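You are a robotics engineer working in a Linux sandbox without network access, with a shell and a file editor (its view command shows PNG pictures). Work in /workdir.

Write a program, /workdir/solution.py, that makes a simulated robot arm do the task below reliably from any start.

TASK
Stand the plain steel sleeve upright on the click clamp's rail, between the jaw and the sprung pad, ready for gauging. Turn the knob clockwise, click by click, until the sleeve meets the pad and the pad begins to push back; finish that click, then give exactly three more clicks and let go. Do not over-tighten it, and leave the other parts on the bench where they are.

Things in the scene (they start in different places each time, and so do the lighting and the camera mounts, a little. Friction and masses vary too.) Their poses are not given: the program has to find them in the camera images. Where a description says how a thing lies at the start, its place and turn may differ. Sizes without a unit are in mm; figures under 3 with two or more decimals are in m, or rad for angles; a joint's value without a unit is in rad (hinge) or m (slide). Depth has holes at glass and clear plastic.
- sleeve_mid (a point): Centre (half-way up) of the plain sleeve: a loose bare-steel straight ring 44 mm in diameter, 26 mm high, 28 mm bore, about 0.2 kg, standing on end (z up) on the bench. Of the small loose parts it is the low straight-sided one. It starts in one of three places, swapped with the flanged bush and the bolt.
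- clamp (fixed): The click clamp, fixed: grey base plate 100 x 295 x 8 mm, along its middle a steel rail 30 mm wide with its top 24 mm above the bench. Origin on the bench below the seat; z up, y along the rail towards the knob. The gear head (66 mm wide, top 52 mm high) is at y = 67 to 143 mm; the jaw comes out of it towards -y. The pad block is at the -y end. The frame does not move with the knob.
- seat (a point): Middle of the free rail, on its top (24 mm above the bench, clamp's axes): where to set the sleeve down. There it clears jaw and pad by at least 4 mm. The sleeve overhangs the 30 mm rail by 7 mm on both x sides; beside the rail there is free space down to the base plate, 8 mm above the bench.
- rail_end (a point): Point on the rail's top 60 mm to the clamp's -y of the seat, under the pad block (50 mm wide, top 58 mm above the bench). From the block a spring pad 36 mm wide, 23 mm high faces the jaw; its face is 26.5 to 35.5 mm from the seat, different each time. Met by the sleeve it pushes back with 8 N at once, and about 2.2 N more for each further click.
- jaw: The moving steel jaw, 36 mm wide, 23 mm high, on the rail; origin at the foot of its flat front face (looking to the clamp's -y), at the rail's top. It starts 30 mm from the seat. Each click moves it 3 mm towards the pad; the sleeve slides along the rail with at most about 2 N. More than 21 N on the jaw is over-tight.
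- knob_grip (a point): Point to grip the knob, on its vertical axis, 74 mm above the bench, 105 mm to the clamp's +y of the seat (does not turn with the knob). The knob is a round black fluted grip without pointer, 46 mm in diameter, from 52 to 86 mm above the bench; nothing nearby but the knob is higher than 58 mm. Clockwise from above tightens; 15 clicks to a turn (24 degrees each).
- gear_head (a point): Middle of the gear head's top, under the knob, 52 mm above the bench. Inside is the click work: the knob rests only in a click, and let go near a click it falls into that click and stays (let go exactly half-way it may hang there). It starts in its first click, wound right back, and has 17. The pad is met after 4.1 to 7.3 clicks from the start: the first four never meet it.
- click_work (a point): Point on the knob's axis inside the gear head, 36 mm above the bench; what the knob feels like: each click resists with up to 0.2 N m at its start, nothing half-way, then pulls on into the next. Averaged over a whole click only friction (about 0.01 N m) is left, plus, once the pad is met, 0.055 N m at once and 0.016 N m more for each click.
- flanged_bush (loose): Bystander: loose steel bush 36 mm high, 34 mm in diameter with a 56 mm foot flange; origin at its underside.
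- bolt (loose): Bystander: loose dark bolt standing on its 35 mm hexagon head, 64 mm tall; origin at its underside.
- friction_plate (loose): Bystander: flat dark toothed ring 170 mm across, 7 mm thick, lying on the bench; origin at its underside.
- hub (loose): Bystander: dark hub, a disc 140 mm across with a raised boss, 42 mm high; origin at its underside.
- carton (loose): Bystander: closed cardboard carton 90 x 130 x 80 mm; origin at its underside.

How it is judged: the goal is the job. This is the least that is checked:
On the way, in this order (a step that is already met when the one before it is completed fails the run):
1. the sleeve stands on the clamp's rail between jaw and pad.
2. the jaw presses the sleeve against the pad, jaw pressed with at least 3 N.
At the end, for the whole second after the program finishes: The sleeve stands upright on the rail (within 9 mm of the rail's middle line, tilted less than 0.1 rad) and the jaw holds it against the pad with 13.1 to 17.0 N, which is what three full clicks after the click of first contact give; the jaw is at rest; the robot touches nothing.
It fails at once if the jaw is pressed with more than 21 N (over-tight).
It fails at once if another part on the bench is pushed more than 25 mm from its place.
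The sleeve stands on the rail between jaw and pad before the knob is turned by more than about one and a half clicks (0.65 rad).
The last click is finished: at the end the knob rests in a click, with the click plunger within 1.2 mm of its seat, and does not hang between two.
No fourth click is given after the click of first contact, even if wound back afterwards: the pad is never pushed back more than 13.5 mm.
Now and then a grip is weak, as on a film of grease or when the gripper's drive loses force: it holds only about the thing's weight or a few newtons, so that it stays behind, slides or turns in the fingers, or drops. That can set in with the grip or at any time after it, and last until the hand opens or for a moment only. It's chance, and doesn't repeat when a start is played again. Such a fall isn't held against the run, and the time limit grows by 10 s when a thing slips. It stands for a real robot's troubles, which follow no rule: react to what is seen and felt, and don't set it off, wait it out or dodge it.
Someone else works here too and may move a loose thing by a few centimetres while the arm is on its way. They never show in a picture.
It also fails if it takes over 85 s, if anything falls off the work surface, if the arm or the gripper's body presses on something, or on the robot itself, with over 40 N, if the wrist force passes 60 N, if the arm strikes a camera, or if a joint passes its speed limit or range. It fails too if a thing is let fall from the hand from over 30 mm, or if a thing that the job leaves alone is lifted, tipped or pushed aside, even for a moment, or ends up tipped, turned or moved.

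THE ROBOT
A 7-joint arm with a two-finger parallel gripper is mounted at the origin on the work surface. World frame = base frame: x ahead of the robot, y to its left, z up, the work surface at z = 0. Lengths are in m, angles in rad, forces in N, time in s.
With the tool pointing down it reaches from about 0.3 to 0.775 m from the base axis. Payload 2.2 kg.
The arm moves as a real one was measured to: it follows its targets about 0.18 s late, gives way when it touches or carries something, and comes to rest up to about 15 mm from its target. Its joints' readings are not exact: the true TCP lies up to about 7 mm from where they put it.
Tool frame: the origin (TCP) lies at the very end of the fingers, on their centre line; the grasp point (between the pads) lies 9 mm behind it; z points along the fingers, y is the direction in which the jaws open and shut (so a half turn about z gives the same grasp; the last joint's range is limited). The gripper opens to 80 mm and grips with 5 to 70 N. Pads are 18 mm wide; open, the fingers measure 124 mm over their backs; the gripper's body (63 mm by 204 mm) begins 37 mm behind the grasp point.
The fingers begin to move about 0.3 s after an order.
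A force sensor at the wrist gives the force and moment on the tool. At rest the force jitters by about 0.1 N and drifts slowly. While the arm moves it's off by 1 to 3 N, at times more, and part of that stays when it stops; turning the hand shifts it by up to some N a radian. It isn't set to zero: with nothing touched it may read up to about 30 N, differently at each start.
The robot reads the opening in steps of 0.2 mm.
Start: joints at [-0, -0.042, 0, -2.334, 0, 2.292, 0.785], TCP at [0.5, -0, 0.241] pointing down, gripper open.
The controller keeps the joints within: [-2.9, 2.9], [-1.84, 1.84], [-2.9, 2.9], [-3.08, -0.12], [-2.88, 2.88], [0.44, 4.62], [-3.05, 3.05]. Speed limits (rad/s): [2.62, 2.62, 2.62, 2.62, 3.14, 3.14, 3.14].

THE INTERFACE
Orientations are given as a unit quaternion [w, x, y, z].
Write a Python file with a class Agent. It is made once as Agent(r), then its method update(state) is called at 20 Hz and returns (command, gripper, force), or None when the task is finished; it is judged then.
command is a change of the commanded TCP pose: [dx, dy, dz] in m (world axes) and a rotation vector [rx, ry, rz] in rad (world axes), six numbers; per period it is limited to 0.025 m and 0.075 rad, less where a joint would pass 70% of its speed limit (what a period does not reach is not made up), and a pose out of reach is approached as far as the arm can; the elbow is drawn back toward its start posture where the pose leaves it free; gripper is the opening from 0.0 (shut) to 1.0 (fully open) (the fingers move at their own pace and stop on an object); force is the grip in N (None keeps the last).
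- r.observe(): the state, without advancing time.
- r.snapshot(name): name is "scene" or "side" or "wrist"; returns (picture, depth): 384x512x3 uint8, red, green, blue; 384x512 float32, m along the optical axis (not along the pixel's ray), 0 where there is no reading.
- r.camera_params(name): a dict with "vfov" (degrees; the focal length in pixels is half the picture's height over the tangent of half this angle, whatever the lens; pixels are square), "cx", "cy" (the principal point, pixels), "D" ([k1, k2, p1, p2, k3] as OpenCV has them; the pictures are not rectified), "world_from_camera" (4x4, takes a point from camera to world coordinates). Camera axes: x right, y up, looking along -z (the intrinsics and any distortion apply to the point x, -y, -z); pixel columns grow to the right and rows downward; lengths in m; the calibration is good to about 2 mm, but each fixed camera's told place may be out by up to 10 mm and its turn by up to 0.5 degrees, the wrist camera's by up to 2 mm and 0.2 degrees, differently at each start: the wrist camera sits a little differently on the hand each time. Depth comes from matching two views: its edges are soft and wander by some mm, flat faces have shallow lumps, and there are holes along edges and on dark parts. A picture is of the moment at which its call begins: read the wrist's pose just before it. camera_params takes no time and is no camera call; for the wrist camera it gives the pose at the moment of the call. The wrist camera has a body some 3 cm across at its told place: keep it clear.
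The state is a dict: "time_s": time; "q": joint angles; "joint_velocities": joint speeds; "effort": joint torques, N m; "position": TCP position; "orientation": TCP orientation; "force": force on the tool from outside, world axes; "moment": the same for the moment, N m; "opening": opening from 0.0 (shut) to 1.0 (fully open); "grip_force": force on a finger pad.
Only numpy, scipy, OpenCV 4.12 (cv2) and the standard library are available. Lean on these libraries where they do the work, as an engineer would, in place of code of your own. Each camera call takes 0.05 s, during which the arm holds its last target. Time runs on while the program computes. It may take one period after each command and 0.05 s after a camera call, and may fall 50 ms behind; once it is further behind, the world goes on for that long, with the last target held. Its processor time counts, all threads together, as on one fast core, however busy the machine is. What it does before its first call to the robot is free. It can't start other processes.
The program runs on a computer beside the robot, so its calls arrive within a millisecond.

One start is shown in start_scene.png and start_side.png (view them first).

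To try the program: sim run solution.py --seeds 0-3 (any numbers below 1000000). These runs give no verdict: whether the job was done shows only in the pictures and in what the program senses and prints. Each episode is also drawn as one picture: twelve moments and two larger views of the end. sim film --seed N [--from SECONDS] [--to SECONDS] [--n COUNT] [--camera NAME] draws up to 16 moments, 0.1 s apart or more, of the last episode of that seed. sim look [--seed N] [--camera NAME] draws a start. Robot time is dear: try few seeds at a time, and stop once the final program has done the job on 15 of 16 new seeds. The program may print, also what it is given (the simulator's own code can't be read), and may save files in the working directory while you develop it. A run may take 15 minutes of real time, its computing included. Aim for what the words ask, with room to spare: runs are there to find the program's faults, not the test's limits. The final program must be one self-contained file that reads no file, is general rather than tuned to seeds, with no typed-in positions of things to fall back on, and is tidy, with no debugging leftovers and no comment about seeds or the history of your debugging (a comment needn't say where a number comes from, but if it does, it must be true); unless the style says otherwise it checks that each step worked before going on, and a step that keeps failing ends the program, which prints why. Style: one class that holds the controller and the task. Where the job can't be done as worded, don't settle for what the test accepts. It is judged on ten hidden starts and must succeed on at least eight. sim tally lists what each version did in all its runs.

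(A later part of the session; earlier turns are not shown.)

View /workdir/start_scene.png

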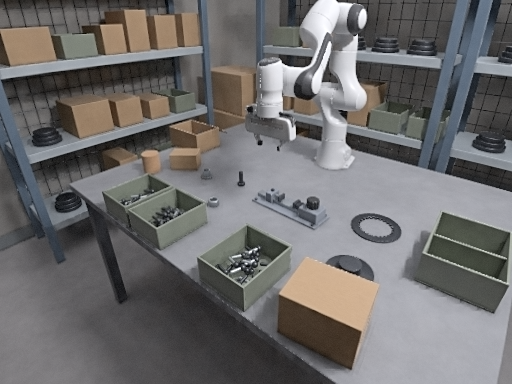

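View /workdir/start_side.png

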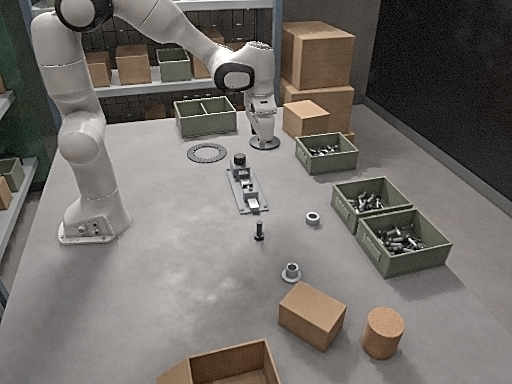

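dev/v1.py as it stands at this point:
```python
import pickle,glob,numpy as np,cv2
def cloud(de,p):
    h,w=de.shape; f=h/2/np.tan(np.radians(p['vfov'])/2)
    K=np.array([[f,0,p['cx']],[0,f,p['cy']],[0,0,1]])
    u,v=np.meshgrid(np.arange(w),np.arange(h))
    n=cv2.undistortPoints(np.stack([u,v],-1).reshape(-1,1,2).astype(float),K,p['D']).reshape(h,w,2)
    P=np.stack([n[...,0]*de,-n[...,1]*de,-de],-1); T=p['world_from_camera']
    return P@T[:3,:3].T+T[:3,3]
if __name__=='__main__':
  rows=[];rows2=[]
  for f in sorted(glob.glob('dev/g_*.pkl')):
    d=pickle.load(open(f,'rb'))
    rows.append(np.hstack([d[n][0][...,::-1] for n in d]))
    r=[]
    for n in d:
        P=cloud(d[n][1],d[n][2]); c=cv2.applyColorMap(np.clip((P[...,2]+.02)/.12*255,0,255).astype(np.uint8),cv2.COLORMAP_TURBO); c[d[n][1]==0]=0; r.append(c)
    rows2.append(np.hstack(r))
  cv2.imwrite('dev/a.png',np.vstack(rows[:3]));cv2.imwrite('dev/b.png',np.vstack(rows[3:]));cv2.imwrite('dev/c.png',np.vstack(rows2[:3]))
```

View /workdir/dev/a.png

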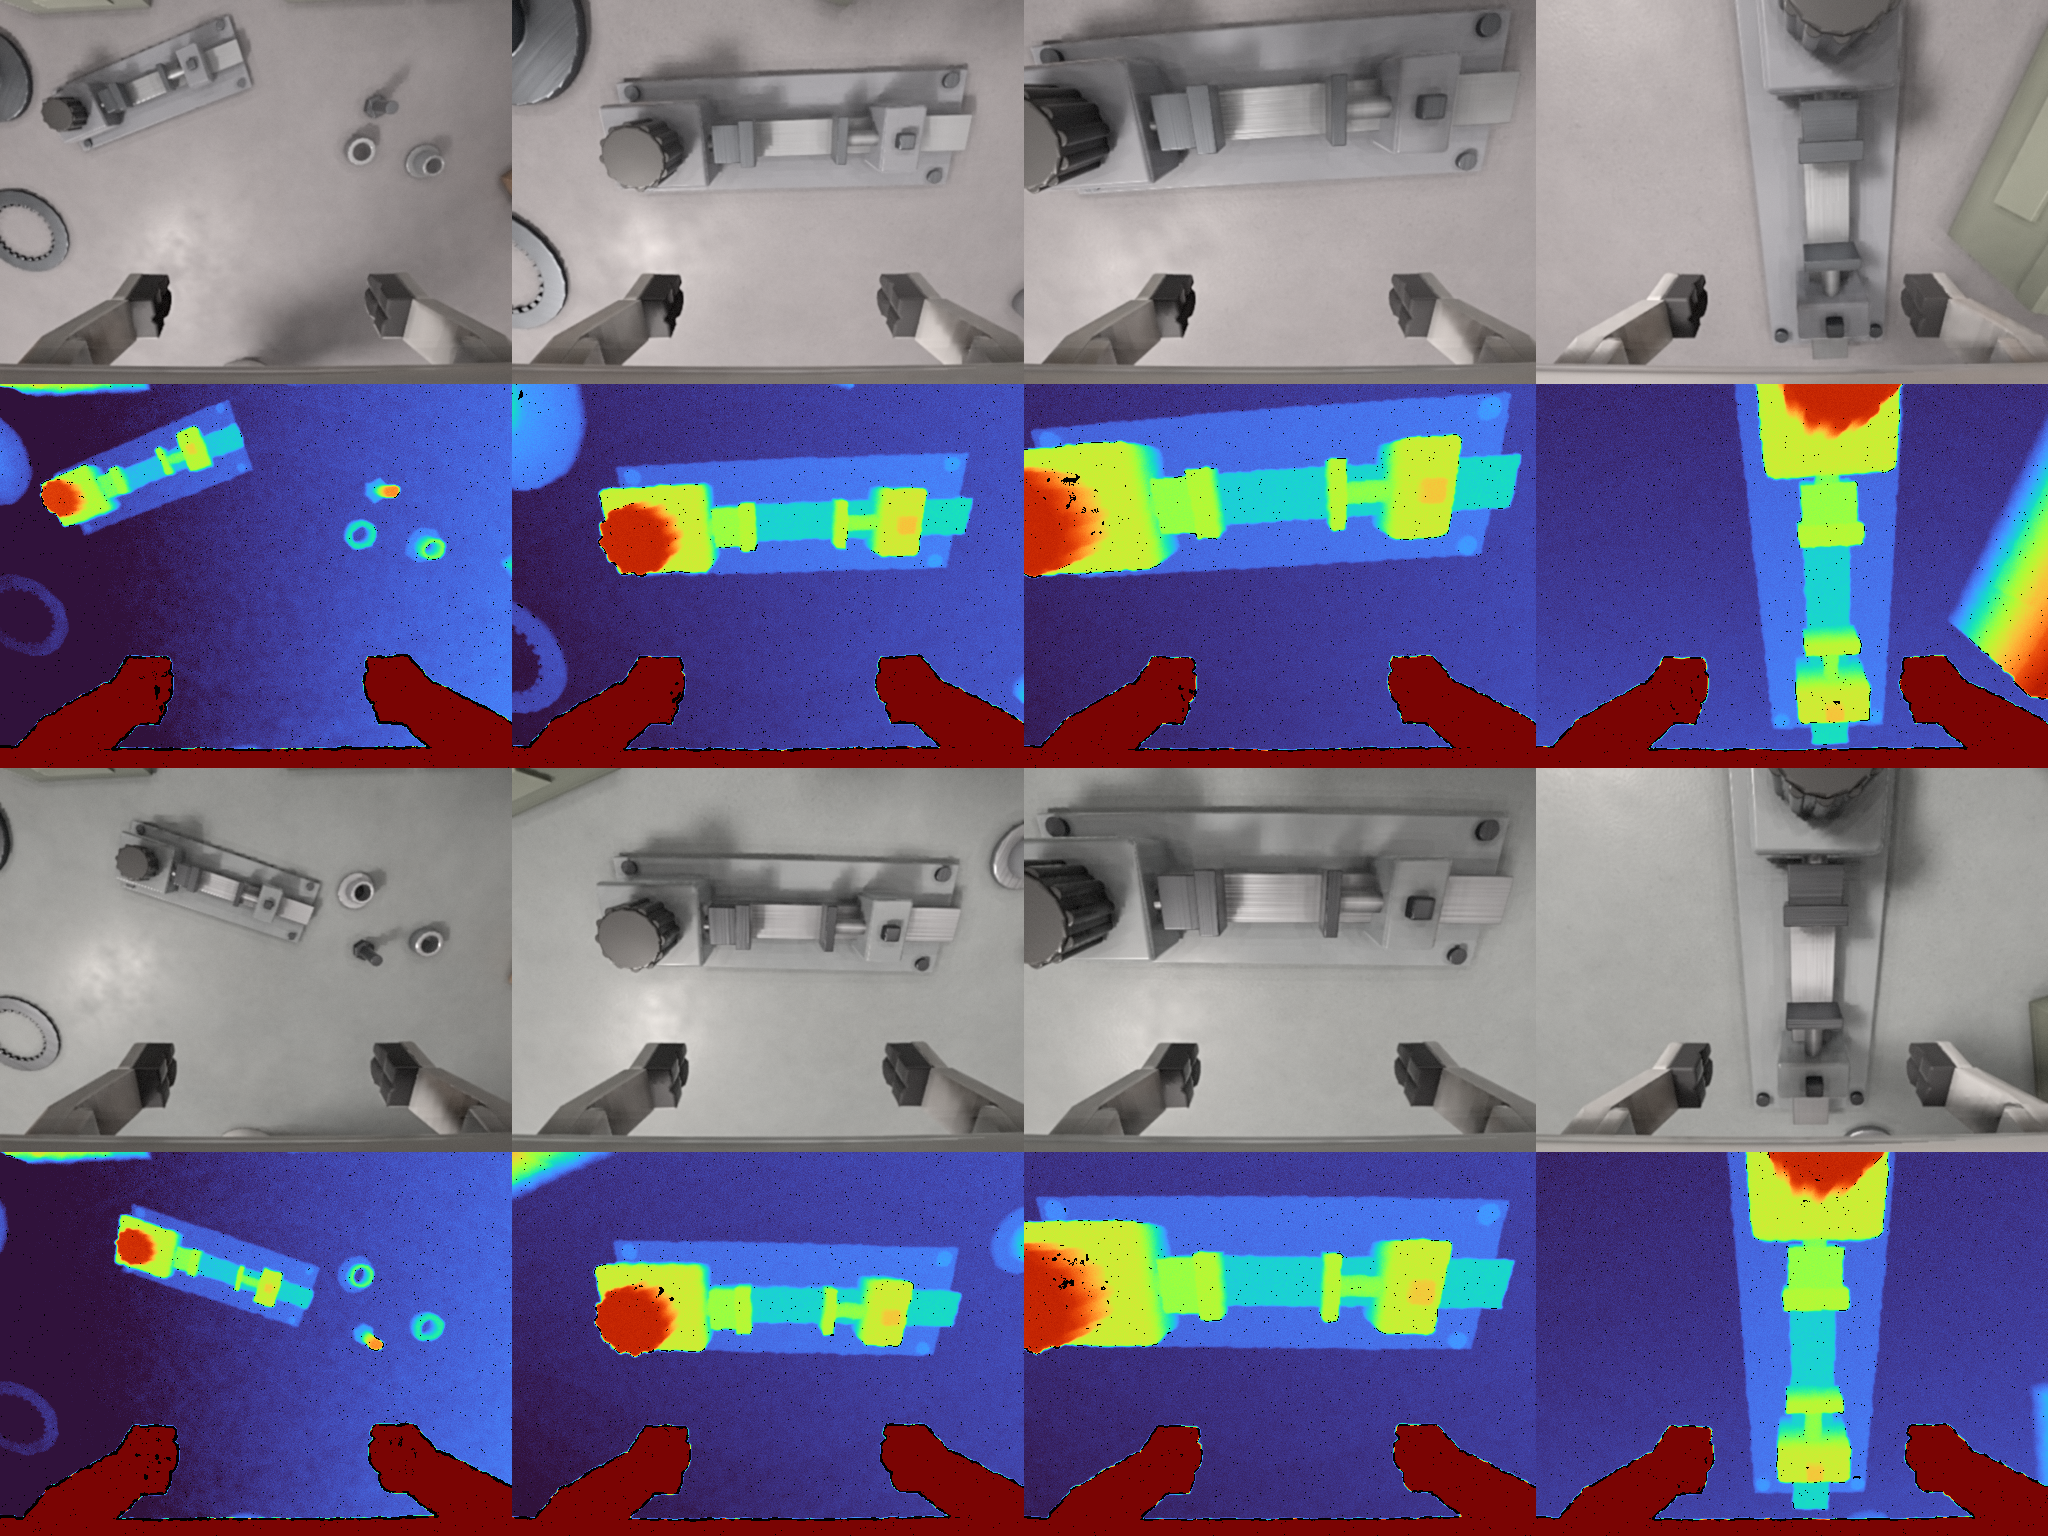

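```bash
cd /workdir; cat > dev/v4.py <<'E'
import sys; sys.path.insert(0,'dev')
from v1 import *
from scipy.spatial.transform import Rotation as Ro
np.set_printoptions(precision=4,suppress=True,linewidth=200)
def level(de,p,st):
    P=cloud(de,p); m=(de>0)&(abs(P[...,2])<.02); o=st['position']
    Q=P[m]; k=np.ones(len(Q),bool); A=np.c_[Q[:,:2]-o[:2],np.ones(len(Q))]
    for t in (.006,.004,.003,.002,.002,.002):
        c=np.linalg.lstsq(A[k],Q[k,2],rcond=None)[0]; r=Q[:,2]-A@c; k=abs(r)<t
    R=Ro.from_rotvec([-c[1],c[0],0]).as_matrix()
    return (P-o)@R.T+o-[0,0,c[2]]
if __name__=='__main__':
  rows=[]
  for f in sorted(glob.glob('dev/p_*.pkl')):
    sn,log=pickle.load(open(f,'rb'))
    for im,de,p,st in sn[1:2]+sn[3:5]:
        P=level(de,p,st)[de>0]; C=im[de>0]
        m=(P[:,2]>.004)&(P[:,2]<.095)
        g=((P[:,:2]-[.2,-.4])/.002).astype(int); M=np.zeros((400,400),np.uint8); ok=m&(g>=0).all(1)&(g<400).all(1); M[g[ok,0],g[ok,1]]=1
        n,l,s,c=cv2.connectedComponentsWithStats(M); i=1+s[1:,4].argmax(); sel=np.zeros(len(P),bool); sel[ok]=l[g[ok,0],g[ok,1]]==i
        (cx,cy),(w,h),a=cv2.minAreaRect(P[sel,:2].astype(np.float32)); a=np.radians(a)
        if w>h: a-=np.pi/2
        if np.cos(a)<0:a+=np.pi
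        print(cx,cy,w,h,a)
        L=(P-[cx,cy,0])@Ro.from_rotvec([0,0,a]).as_matrix()
        H=np.zeros((260,400)); g=np.floor(L[:,:2]*1000+[130,200]).astype(int); ok=(g>=0).all(1)&(g<[260,400]).all(1)&(L[:,2]<.105)
        np.maximum.at(H,(g[ok,0],g[ok,1]),L[ok,2])
        if len(rows)%3==0:
            for x0,x1 in((-5,5),(11,14),(19,23),(27,31),(38,45)):
                print(x0,[(y-200,int(round(1000*np.max(H[130+x0:130+x1,y:y+3])))) for y in range(45,356,3)])
        rows.append(cv2.resize(cv2.applyColorMap(np.clip(H/.1*255,0,255).astype(np.uint8),cv2.COLORMAP_TURBO),None,fx=1.6,fy=1.6,interpolation=0))
  cv2.imwrite('dev/a.png',np.vstack([np.hstack(rows[:3]),np.hstack(rows[3:])]))
  for f in sorted(glob.glob('dev/g_*.pkl')):
    d=pickle.load(open(f,'rb')); P=cloud(d['side'][1],d['side'][2]); m=(d['side'][1]>0)&(P[...,0]>.65)&(P[...,0]<.9)&(abs(P[...,1]-.05)<.15)&(P[...,2]>.05); print(np.percentile(P[m],[1,50,99],axis=0).T.ravel())
E
python3 dev/v4.py
```

View /workdir/dev/a.png

```text
0.6296265125274658 0.12278591841459274 0.10226958245038986 0.3282851576805115 0.3321370341661001
-5 [(-155, 18), (-152, 23), (-149, 25), (-146, 26), (-143, 26), (-140, 25), (-137, 25), (-134, 25), (-131, 25), (-128, 26), (-125, 25), (-122, 25), (-119, 25), (-116, 25), (-113, 28), (-110, 33), (-107, 37), (-104, 43), (-101, 49), (-98, 51), (-95, 54), (-92, 58), (-89, 59), (-86, 59), (-83, 59), (-80, 59), (-77, 51), (-74, 51), (-71, 51), (-68, 44), (-65, 43), (-62, 43), (-59, 43), (-56, 43), (-53, 43), (-50, 43), (-47, 49), (-44, 49), (-41, 49), (-38, 49), (-35, 25), (-32, 25), (-29, 26), (-26, 25), (-23, 25), (-20, 25), (-17, 26), (-14, 26), (-11, 25), (-8, 25), (-5, 26), (-2, 25), (1, 26), (4, 25), (7, 25), (10, 25), (13, 25), (16, 25), (19, 26), (22, 47), (25, 49), (28, 49), (31, 49), (34, 49), (37, 46), (40, 46), (43, 46), (46, 46), (49, 45), (52, 46), (55, 45), (58, 44), (61, 53), (64, 54), (67, 53), (70, 54), (73, 76), (76, 86), (79, 87), (82, 87), (85, 87), (88, 88), (91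, 87), (94, 88), (97, 87), (100, 87), (103, 87), (106, 88), (109, 87), (112, 87), (115, 87), (118, 86), (121, 84), (124, 78), (127, 74), (130, 71), (133, 60), (136, 57), (139, 54), (142, 0), (145, 46), (148, 0), (151, 34), (154, 30)]
11 [(-155, 0), (-152, 22), (-149, 25), (-146, 25), (-143, 25), (-140, 25), (-137, 25), (-134, 25), (-131, 25), (-128, 24), (-125, 26), (-122, 25), (-119, 24), (-116, 26), (-113, 26), (-110, 30), (-107, 0), (-104, 42), (-101, 49), (-98, 51), (-95, 51), (-92, 51), (-89, 51), (-86, 51), (-83, 51), (-80, 51), (-77, 51), (-74, 51), (-71, 51), (-68, 25), (-65, 24), (-62, 26), (-59, 25), (-56, 25), (-53, 26), (-50, 33), (-47, 42), (-44, 49), (-41, 50), (-38, 49), (-35, 25), (-32, 25), (-29, 25), (-26, 25), (-23, 25), (-20, 25), (-17, 25), (-14, 25), (-11, 26), (-8, 25), (-5, 24), (-2, 25), (1, 25), (4, 25), (7, 25), (10, 25), (13, 25), (16, 25), (19, 25), (22, 47), (25, 48), (28, 48), (31, 49), (34, 50), (37, 46), (40, 46), (43, 45), (46, 45), (49, 45), (52, 45), (55, 45), (58, 41), (61, 52), (64, 52), (67, 53), (70, 53), (73, 53), (76, 53), (79, 85), (82, 86), (85, 87), (88, 87), (91, 88), (94, 87), (97, 87), (100, 87), (103, 87), (106, 87), (109, 87), (112, 87), (115, 86), (118, 84), (121, 73), (124, 71), (127, 62), (130, 0), (133, 54), (136, 0), (139, 45), (142, 41), (145, 34), (148, 29), (151, 24), (154, 0)]
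19 [(-155, 3), (-152, 6), (-149, 8), (-146, 9), (-143, 9), (-140, 9), (-137, 9), (-134, 9), (-131, 9), (-128, 9), (-125, 9), (-122, 11), (-119, 13), (-116, 22), (-113, 27), (-110, 0), (-107, 34), (-104, 44), (-101, 49), (-98, 51), (-95, 52), (-92, 52), (-89, 51), (-86, 51), (-83, 51), (-80, 51), (-77, 51), (-74, 51), (-71, 49), (-68, 9), (-65, 9), (-62, 9), (-59, 9), (-56, 10), (-53, 10), (-50, 9), (-47, 9), (-44, 9), (-41, 10), (-38, 9), (-35, 9), (-32, 9), (-29, 10), (-26, 9), (-23, 9), (-20, 9), (-17, 9), (-14, 9), (-11, 9), (-8, 10), (-5, 9), (-2, 9), (1, 9), (4, 9), (7, 11), (10, 9), (13, 10), (16, 9), (19, 9), (22, 10), (25, 9), (28, 9), (31, 10), (34, 10), (37, 9), (40, 9), (43, 9), (46, 9), (49, 9), (52, 8), (55, 9), (58, 47), (61, 53), (64, 53), (67, 53), (70, 53), (73, 53), (76, 53), (79, 53), (82, 53), (85, 83), (88, 85), (91, 87), (94, 87), (97, 88), (100, 87), (103, 87), (106, 86), (109, 85), (112, 77), (115, 76), (118, 69), (121, 61), (124, 56), (127, 53), (130, 53), (133, 52), (136, 49), (139, 45), (142, 37), (145, 34), (148, 0), (151, 0), (154, 0)]
27 [(-155, 3), (-152, 6), (-149, 9), (-146, 10), (-143, 9), (-140, 8), (-137, 9), (-134, 9), (-131, 9), (-128, 9), (-125, 10), (-122, 9), (-119, 9), (-116, 9), (-113, 10), (-110, 9), (-107, 9), (-104, 9), (-101, 9), (-98, 10), (-95, 9), (-92, 9), (-89, 10), (-86, 10), (-83, 10), (-80, 9), (-77, 9), (-74, 9), (-71, 9), (-68, 9), (-65, 9), (-62, 9), (-59, 9), (-56, 10), (-53, 9), (-50, 10), (-47, 9), (-44, 9), (-41, 9), (-38, 10), (-35, 9), (-32, 9), (-29, 9), (-26, 9), (-23, 9), (-20, 9), (-17, 9), (-14, 9), (-11, 8), (-8, 10), (-5, 9), (-2, 9), (1, 9), (4, 9), (7, 9), (10, 9), (13, 10), (16, 9), (19, 9), (22, 9), (25, 10), (28, 9), (31, 10), (34, 9), (37, 9), (40, 10), (43, 10), (46, 9), (49, 10), (52, 9), (55, 9), (58, 46), (61, 52), (64, 53), (67, 54), (70, 53), (73, 54), (76, 54), (79, 53), (82, 53), (85, 53), (88, 53), (91, 53), (94, 53), (97, 53), (100, 53), (103, 53), (106, 53), (109, 53), (112, 53),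 (115, 53), (118, 53), (121, 53), (124, 53), (127, 53), (130, 53), (133, 52), (136, 47), (139, 45), (142, 38), (145, 34), (148, 30), (151, 24), (154, 0)]
38 [(-155, 3), (-152, 7), (-149, 9), (-146, 10), (-143, 13), (-140, 14), (-137, 14), (-134, 14), (-131, 15), (-128, 10), (-125, 10), (-122, 9), (-119, 9), (-116, 9), (-113, 10), (-110, 9), (-107, 10), (-104, 9), (-101, 10), (-98, 9), (-95, 10), (-92, 10), (-89, 10), (-86, 10), (-83, 10), (-80, 9), (-77, 9), (-74, 10), (-71, 10), (-68, 10), (-65, 10), (-62, 10), (-59, 10), (-56, 10), (-53, 9), (-50, 10), (-47, 9), (-44, 9), (-41, 9), (-38, 10), (-35, 10), (-32, 9), (-29, 9), (-26, 10), (-23, 10), (-20, 9), (-17, 9), (-14, 10), (-11, 9), (-8, 9), (-5, 9), (-2, 9), (1, 9), (4, 9), (7, 10), (10, 10), (13, 9), (16, 10), (19, 9), (22, 9), (25, 9), (28, 9), (31, 10), (34, 9), (37, 9), (40, 9), (43, 10), (46, 9), (49, 10), (52, 9), (55, 10), (58, 9), (61, 10), (64, 10), (67, 9), (70, 10), (73, 9), (76, 9), (79, 10), (82, 10), (85, 9), (88, 10), (91, 9), (94, 9), (97, 9), (100, 10), (103, 10), (106, 10), (109, 10), (112, 10), (115, 9), (118, 10), (121, 14), (124, 14), (127, 14), (130, 15), (133, 14), (136, 11), (139, 9), (142, 9), (145, 5), (148, 2), (151, 1), (154, 2)]
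0.6461208462715149 0.09159840643405914 0.11085818707942963 0.29691097140312195 0.33063920579001227
0.6348196864128113 0.13253965973854065 0.11646626144647598 0.2993465065956116 0.35714078785058156
0.5840665102005005 0.013580739498138428 0.3164113759994507 0.10288930684328079 -0.3194628175118175
-5 [(-155, 12), (-152, 13), (-149, 19), (-146, 23), (-143, 25), (-140, 26), (-137, 25), (-134, 25), (-131, 26), (-128, 26), (-125, 26), (-122, 26), (-119, 25), (-116, 25), (-113, 25), (-110, 25), (-107, 26), (-104, 25), (-101, 30), (-98, 34), (-95, 41), (-92, 46), (-89, 50), (-86, 52), (-83, 55), (-80, 59), (-77, 59), (-74, 59), (-71, 60), (-68, 58), (-65, 52), (-62, 51), (-59, 49), (-56, 43), (-53, 43), (-50, 43), (-47, 43), (-44, 43), (-41, 44), (-38, 44), (-35, 49), (-32, 50), (-29, 50), (-26, 44), (-23, 26), (-20, 26), (-17, 26), (-14, 26), (-11, 26), (-8, 25), (-5, 25), (-2, 25), (1, 25), (4, 25), (7, 25), (10, 25), (13, 25), (16, 25), (19, 25), (22, 26), (25, 25), (28, 41), (31, 49), (34, 50), (37, 49), (40, 49), (43, 46), (46, 46), (49, 45), (52, 46), (55, 45), (58, 46), (61, 45), (64, 44), (67, 52), (70, 54), (73, 53), (76, 53), (79, 54), (82, 85), (85, 87), (88, 87), (91, 87), (94, 87), (97, 88), (100, 87), (103, 87), (106, 88), (109, 88), (112, 87), (115, 87), (118, 87), (121, 87), (124, 86), (127, 84), (130, 80), (133, 0), (136, 0), (139, 67), (142, 58), (145, 0), (148, 0), (151, 0), (154, 37)]
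11 [(-155, 8), (-152, 11), (-149, 19), (-146, 22), (-143, 25), (-140, 25), (-137, 25), (-134, 25), (-131, 25), (-128, 24), (-125, 25), (-122, 25), (-119, 25), (-116, 25), (-113, 25), (-110, 24), (-107, 25), (-104, 27), (-101, 31), (-98, 0), (-95, 42), (-92, 46), (-89, 51), (-86, 51), (-83, 51), (-80, 51), (-77, 51), (-74, 52), (-71, 50), (-68, 52), (-65, 52), (-62, 51), (-59, 48), (-56, 26), (-53, 26), (-50, 25), (-47, 26), (-44, 25), (-41, 29), (-38, 40), (-35, 47), (-32, 49), (-29, 49), (-26, 25), (-23, 25), (-20, 26), (-17, 25), (-14, 25), (-11, 25), (-8, 25), (-5, 25), (-2, 25), (1, 25), (4, 25), (7, 26), (10, 24), (13, 25), (16, 25), (19, 25), (22, 25), (25, 25), (28, 24), (31, 49), (34, 50), (37, 49), (40, 48), (43, 47), (46, 46), (49, 45), (52, 45), (55, 45), (58, 46), (61, 44), (64, 35), (67, 52), (70, 52), (73, 53), (76, 53), (79, 53), (82, 53), (85, 86), (88, 87), (91, 87), (94, 87), (97, 87), (100, 87), (103, 87), (106, 87), (109, 88), (112, 87), (115, 86), (118, 87), (121, 87), (124, 84), (127, 81), (130, 67), (133, 61), (136, 58), (139, 53), (142, 50), (145, 46), (148, 41), (151, 0), (154, 35)]
19 [(-155, 2), (-152, 1), (-149, 4), (-146, 7), (-143, 9), (-140, 10), (-137, 10), (-134, 9), (-131, 10), (-128, 9), (-125, 9), (-122, 9), (-119, 9), (-116, 9), (-113, 9), (-110, 14), (-107, 17), (-104, 19), (-101, 20), (-98, 0), (-95, 39), (-92, 47), (-89, 50), (-86, 52), (-83, 51), (-80, 51), (-77, 52), (-74, 52), (-71, 52), (-68, 52), (-65, 51), (-62, 52), (-59, 46), (-56, 10), (-53, 10), (-50, 10), (-47, 9), (-44, 9), (-41, 9), (-38, 9), (-35, 9), (-32, 9), (-29, 9), (-26, 9), (-23, 10), (-20, 9), (-17, 9), (-14, 8), (-11, 9), (-8, 9), (-5, 8), (-2, 8), (1, 9), (4, 9), (7, 10), (10, 9), (13, 10), (16, 9), (19, 9), (22, 9), (25, 9), (28, 9), (31, 10), (34, 9), (37, 9), (40, 10), (43, 9), (46, 9), (49, 9), (52, 9), (55, 9), (58, 8), (61, 9), (64, 10), (67, 53), (70, 53), (73, 53), (76, 53), (79, 53), (82, 53), (85, 53), (88, 53), (91, 84), (94, 85), (97, 86), (100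, 87), (103, 87), (106, 87), (109, 87), (112, 87), (115, 85), (118, 82), (121, 78), (124, 72), (127, 57), (130, 53), (133, 53), (136, 53), (139, 53), (142, 52), (145, 47), (148, 42), (151, 0), (154, 0)]
27 [(-155, 1), (-152, 1), (-149, 3), (-146, 6), (-143, 9), (-140, 9), (-137, 9), (-134, 10), (-131, 9), (-128, 9), (-125, 10), (-122, 9), (-119, 10), (-116, 9), (-113, 9), (-110, 9), (-107, 9), (-104, 9), (-101, 9), (-98, 9), (-95, 9), (-92, 10), (-89, 10), (-86, 10), (-83, 10), (-80, 9), (-77, 9), (-74, 9), (-71, 9), (-68, 9), (-65, 9), (-62, 10), (-59, 9), (-56, 9), (-53, 9), (-50, 9), (-47, 9), (-44, 9), (-41, 10), (-38, 10), (-35, 8), (-32, 9), (-29, 9), (-26, 9), (-23, 9), (-20, 9), (-17, 10), (-14, 9), (-11, 9), (-8, 9), (-5, 9), (-2, 9), (1, 9), (4, 9), (7, 9), (10, 9), (13, 9), (16, 9), (19, 9), (22, 9), (25, 9), (28, 10), (31, 9), (34, 9), (37, 9), (40, 9), (43, 9), (46, 9), (49, 9), (52, 9), (55, 9), (58, 9), (61, 9), (64, 9), (67, 52), (70, 53), (73, 53), (76, 53), (79, 53), (82, 53), (85, 53), (88, 54), (91, 54), (94, 53), (97, 53), (100, 54), (103, 53), (106, 53), (109, 53), (112, 53), (115, 53), (118, 53), (121, 53), (124, 53), (127, 53), (130, 53), (133, 53), (136, 54), (139, 53), (142, 51), (145, 47), (148, 42), (151, 39), (154, 0)]
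38 [(-155, 2), (-152, 1), (-149, 3), (-146, 6), (-143, 8), (-140, 10), (-137, 12), (-134, 15), (-131, 14), (-128, 15), (-125, 15), (-122, 10), (-119, 10), (-116, 10), (-113, 10), (-110, 10), (-107, 10), (-104, 9), (-101, 9), (-98, 10), (-95, 10), (-92, 9), (-89, 10), (-86, 10), (-83, 10), (-80, 9), (-77, 9), (-74, 9), (-71, 10), (-68, 10), (-65, 9), (-62, 9), (-59, 10), (-56, 9), (-53, 9), (-50, 9), (-47, 9), (-44, 10), (-41, 9), (-38, 10), (-35, 9), (-32, 10), (-29, 9), (-26, 10), (-23, 9), (-20, 10), (-17, 9), (-14, 10), (-11, 10), (-8, 10), (-5, 9), (-2, 9), (1, 9), (4, 9), (7, 10), (10, 10), (13, 10), (16, 10), (19, 9), (22, 9), (25, 9), (28, 9), (31, 9), (34, 9), (37, 9), (40, 9), (43, 9), (46, 9), (49, 10), (52, 9), (55, 9), (58, 10), (61, 9), (64, 9), (67, 9), (70, 10), (73, 10), (76, 9), (79, 10), (82, 10), (85, 9), (88, 9), (91, 10), (94, 9), (97, 9), (100, 9), (103, 10), (106, 9), (109, 9), (112, 9), (115, 10), (118, 9), (121, 9), (124, 10), (127, 13), (130, 15), (133, 15), (136, 14), (139, 14), (142, 11), (145, 9), (148, 9), (151, 6), (154, 3)]
0.5823570489883423 -0.005874142050743103 0.2726478576660156 0.1107376366853714 -0.33000906858658596
0.5840470790863037 0.030317410826683044 0.3000446557998657 0.12342008203268051 -0.32469286641856976
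[ 0.7419  0.818   0.8975 -0.0957  0.1015  0.1912  0.0503  0.0618  0.0727]
[ 0.731   0.8083  0.898  -0.0976  0.1033  0.192   0.0503  0.063   0.0745]
[ 0.7411  0.8107  0.8989 -0.0975  0.1081  0.1921  0.0505  0.0701  0.0864]
[ 0.7402  0.8058  0.8986 -0.0982  0.0977  0.197   0.0503  0.0621  0.0738]
[ 0.733   0.8091  0.8976 -0.0943  0.1053  0.1954  0.0504  0.064   0.0756]
[ 0.7308  0.8121  0.898  -0.0979  0.1021  0.1908  0.0504  0.0706  0.0857]
```

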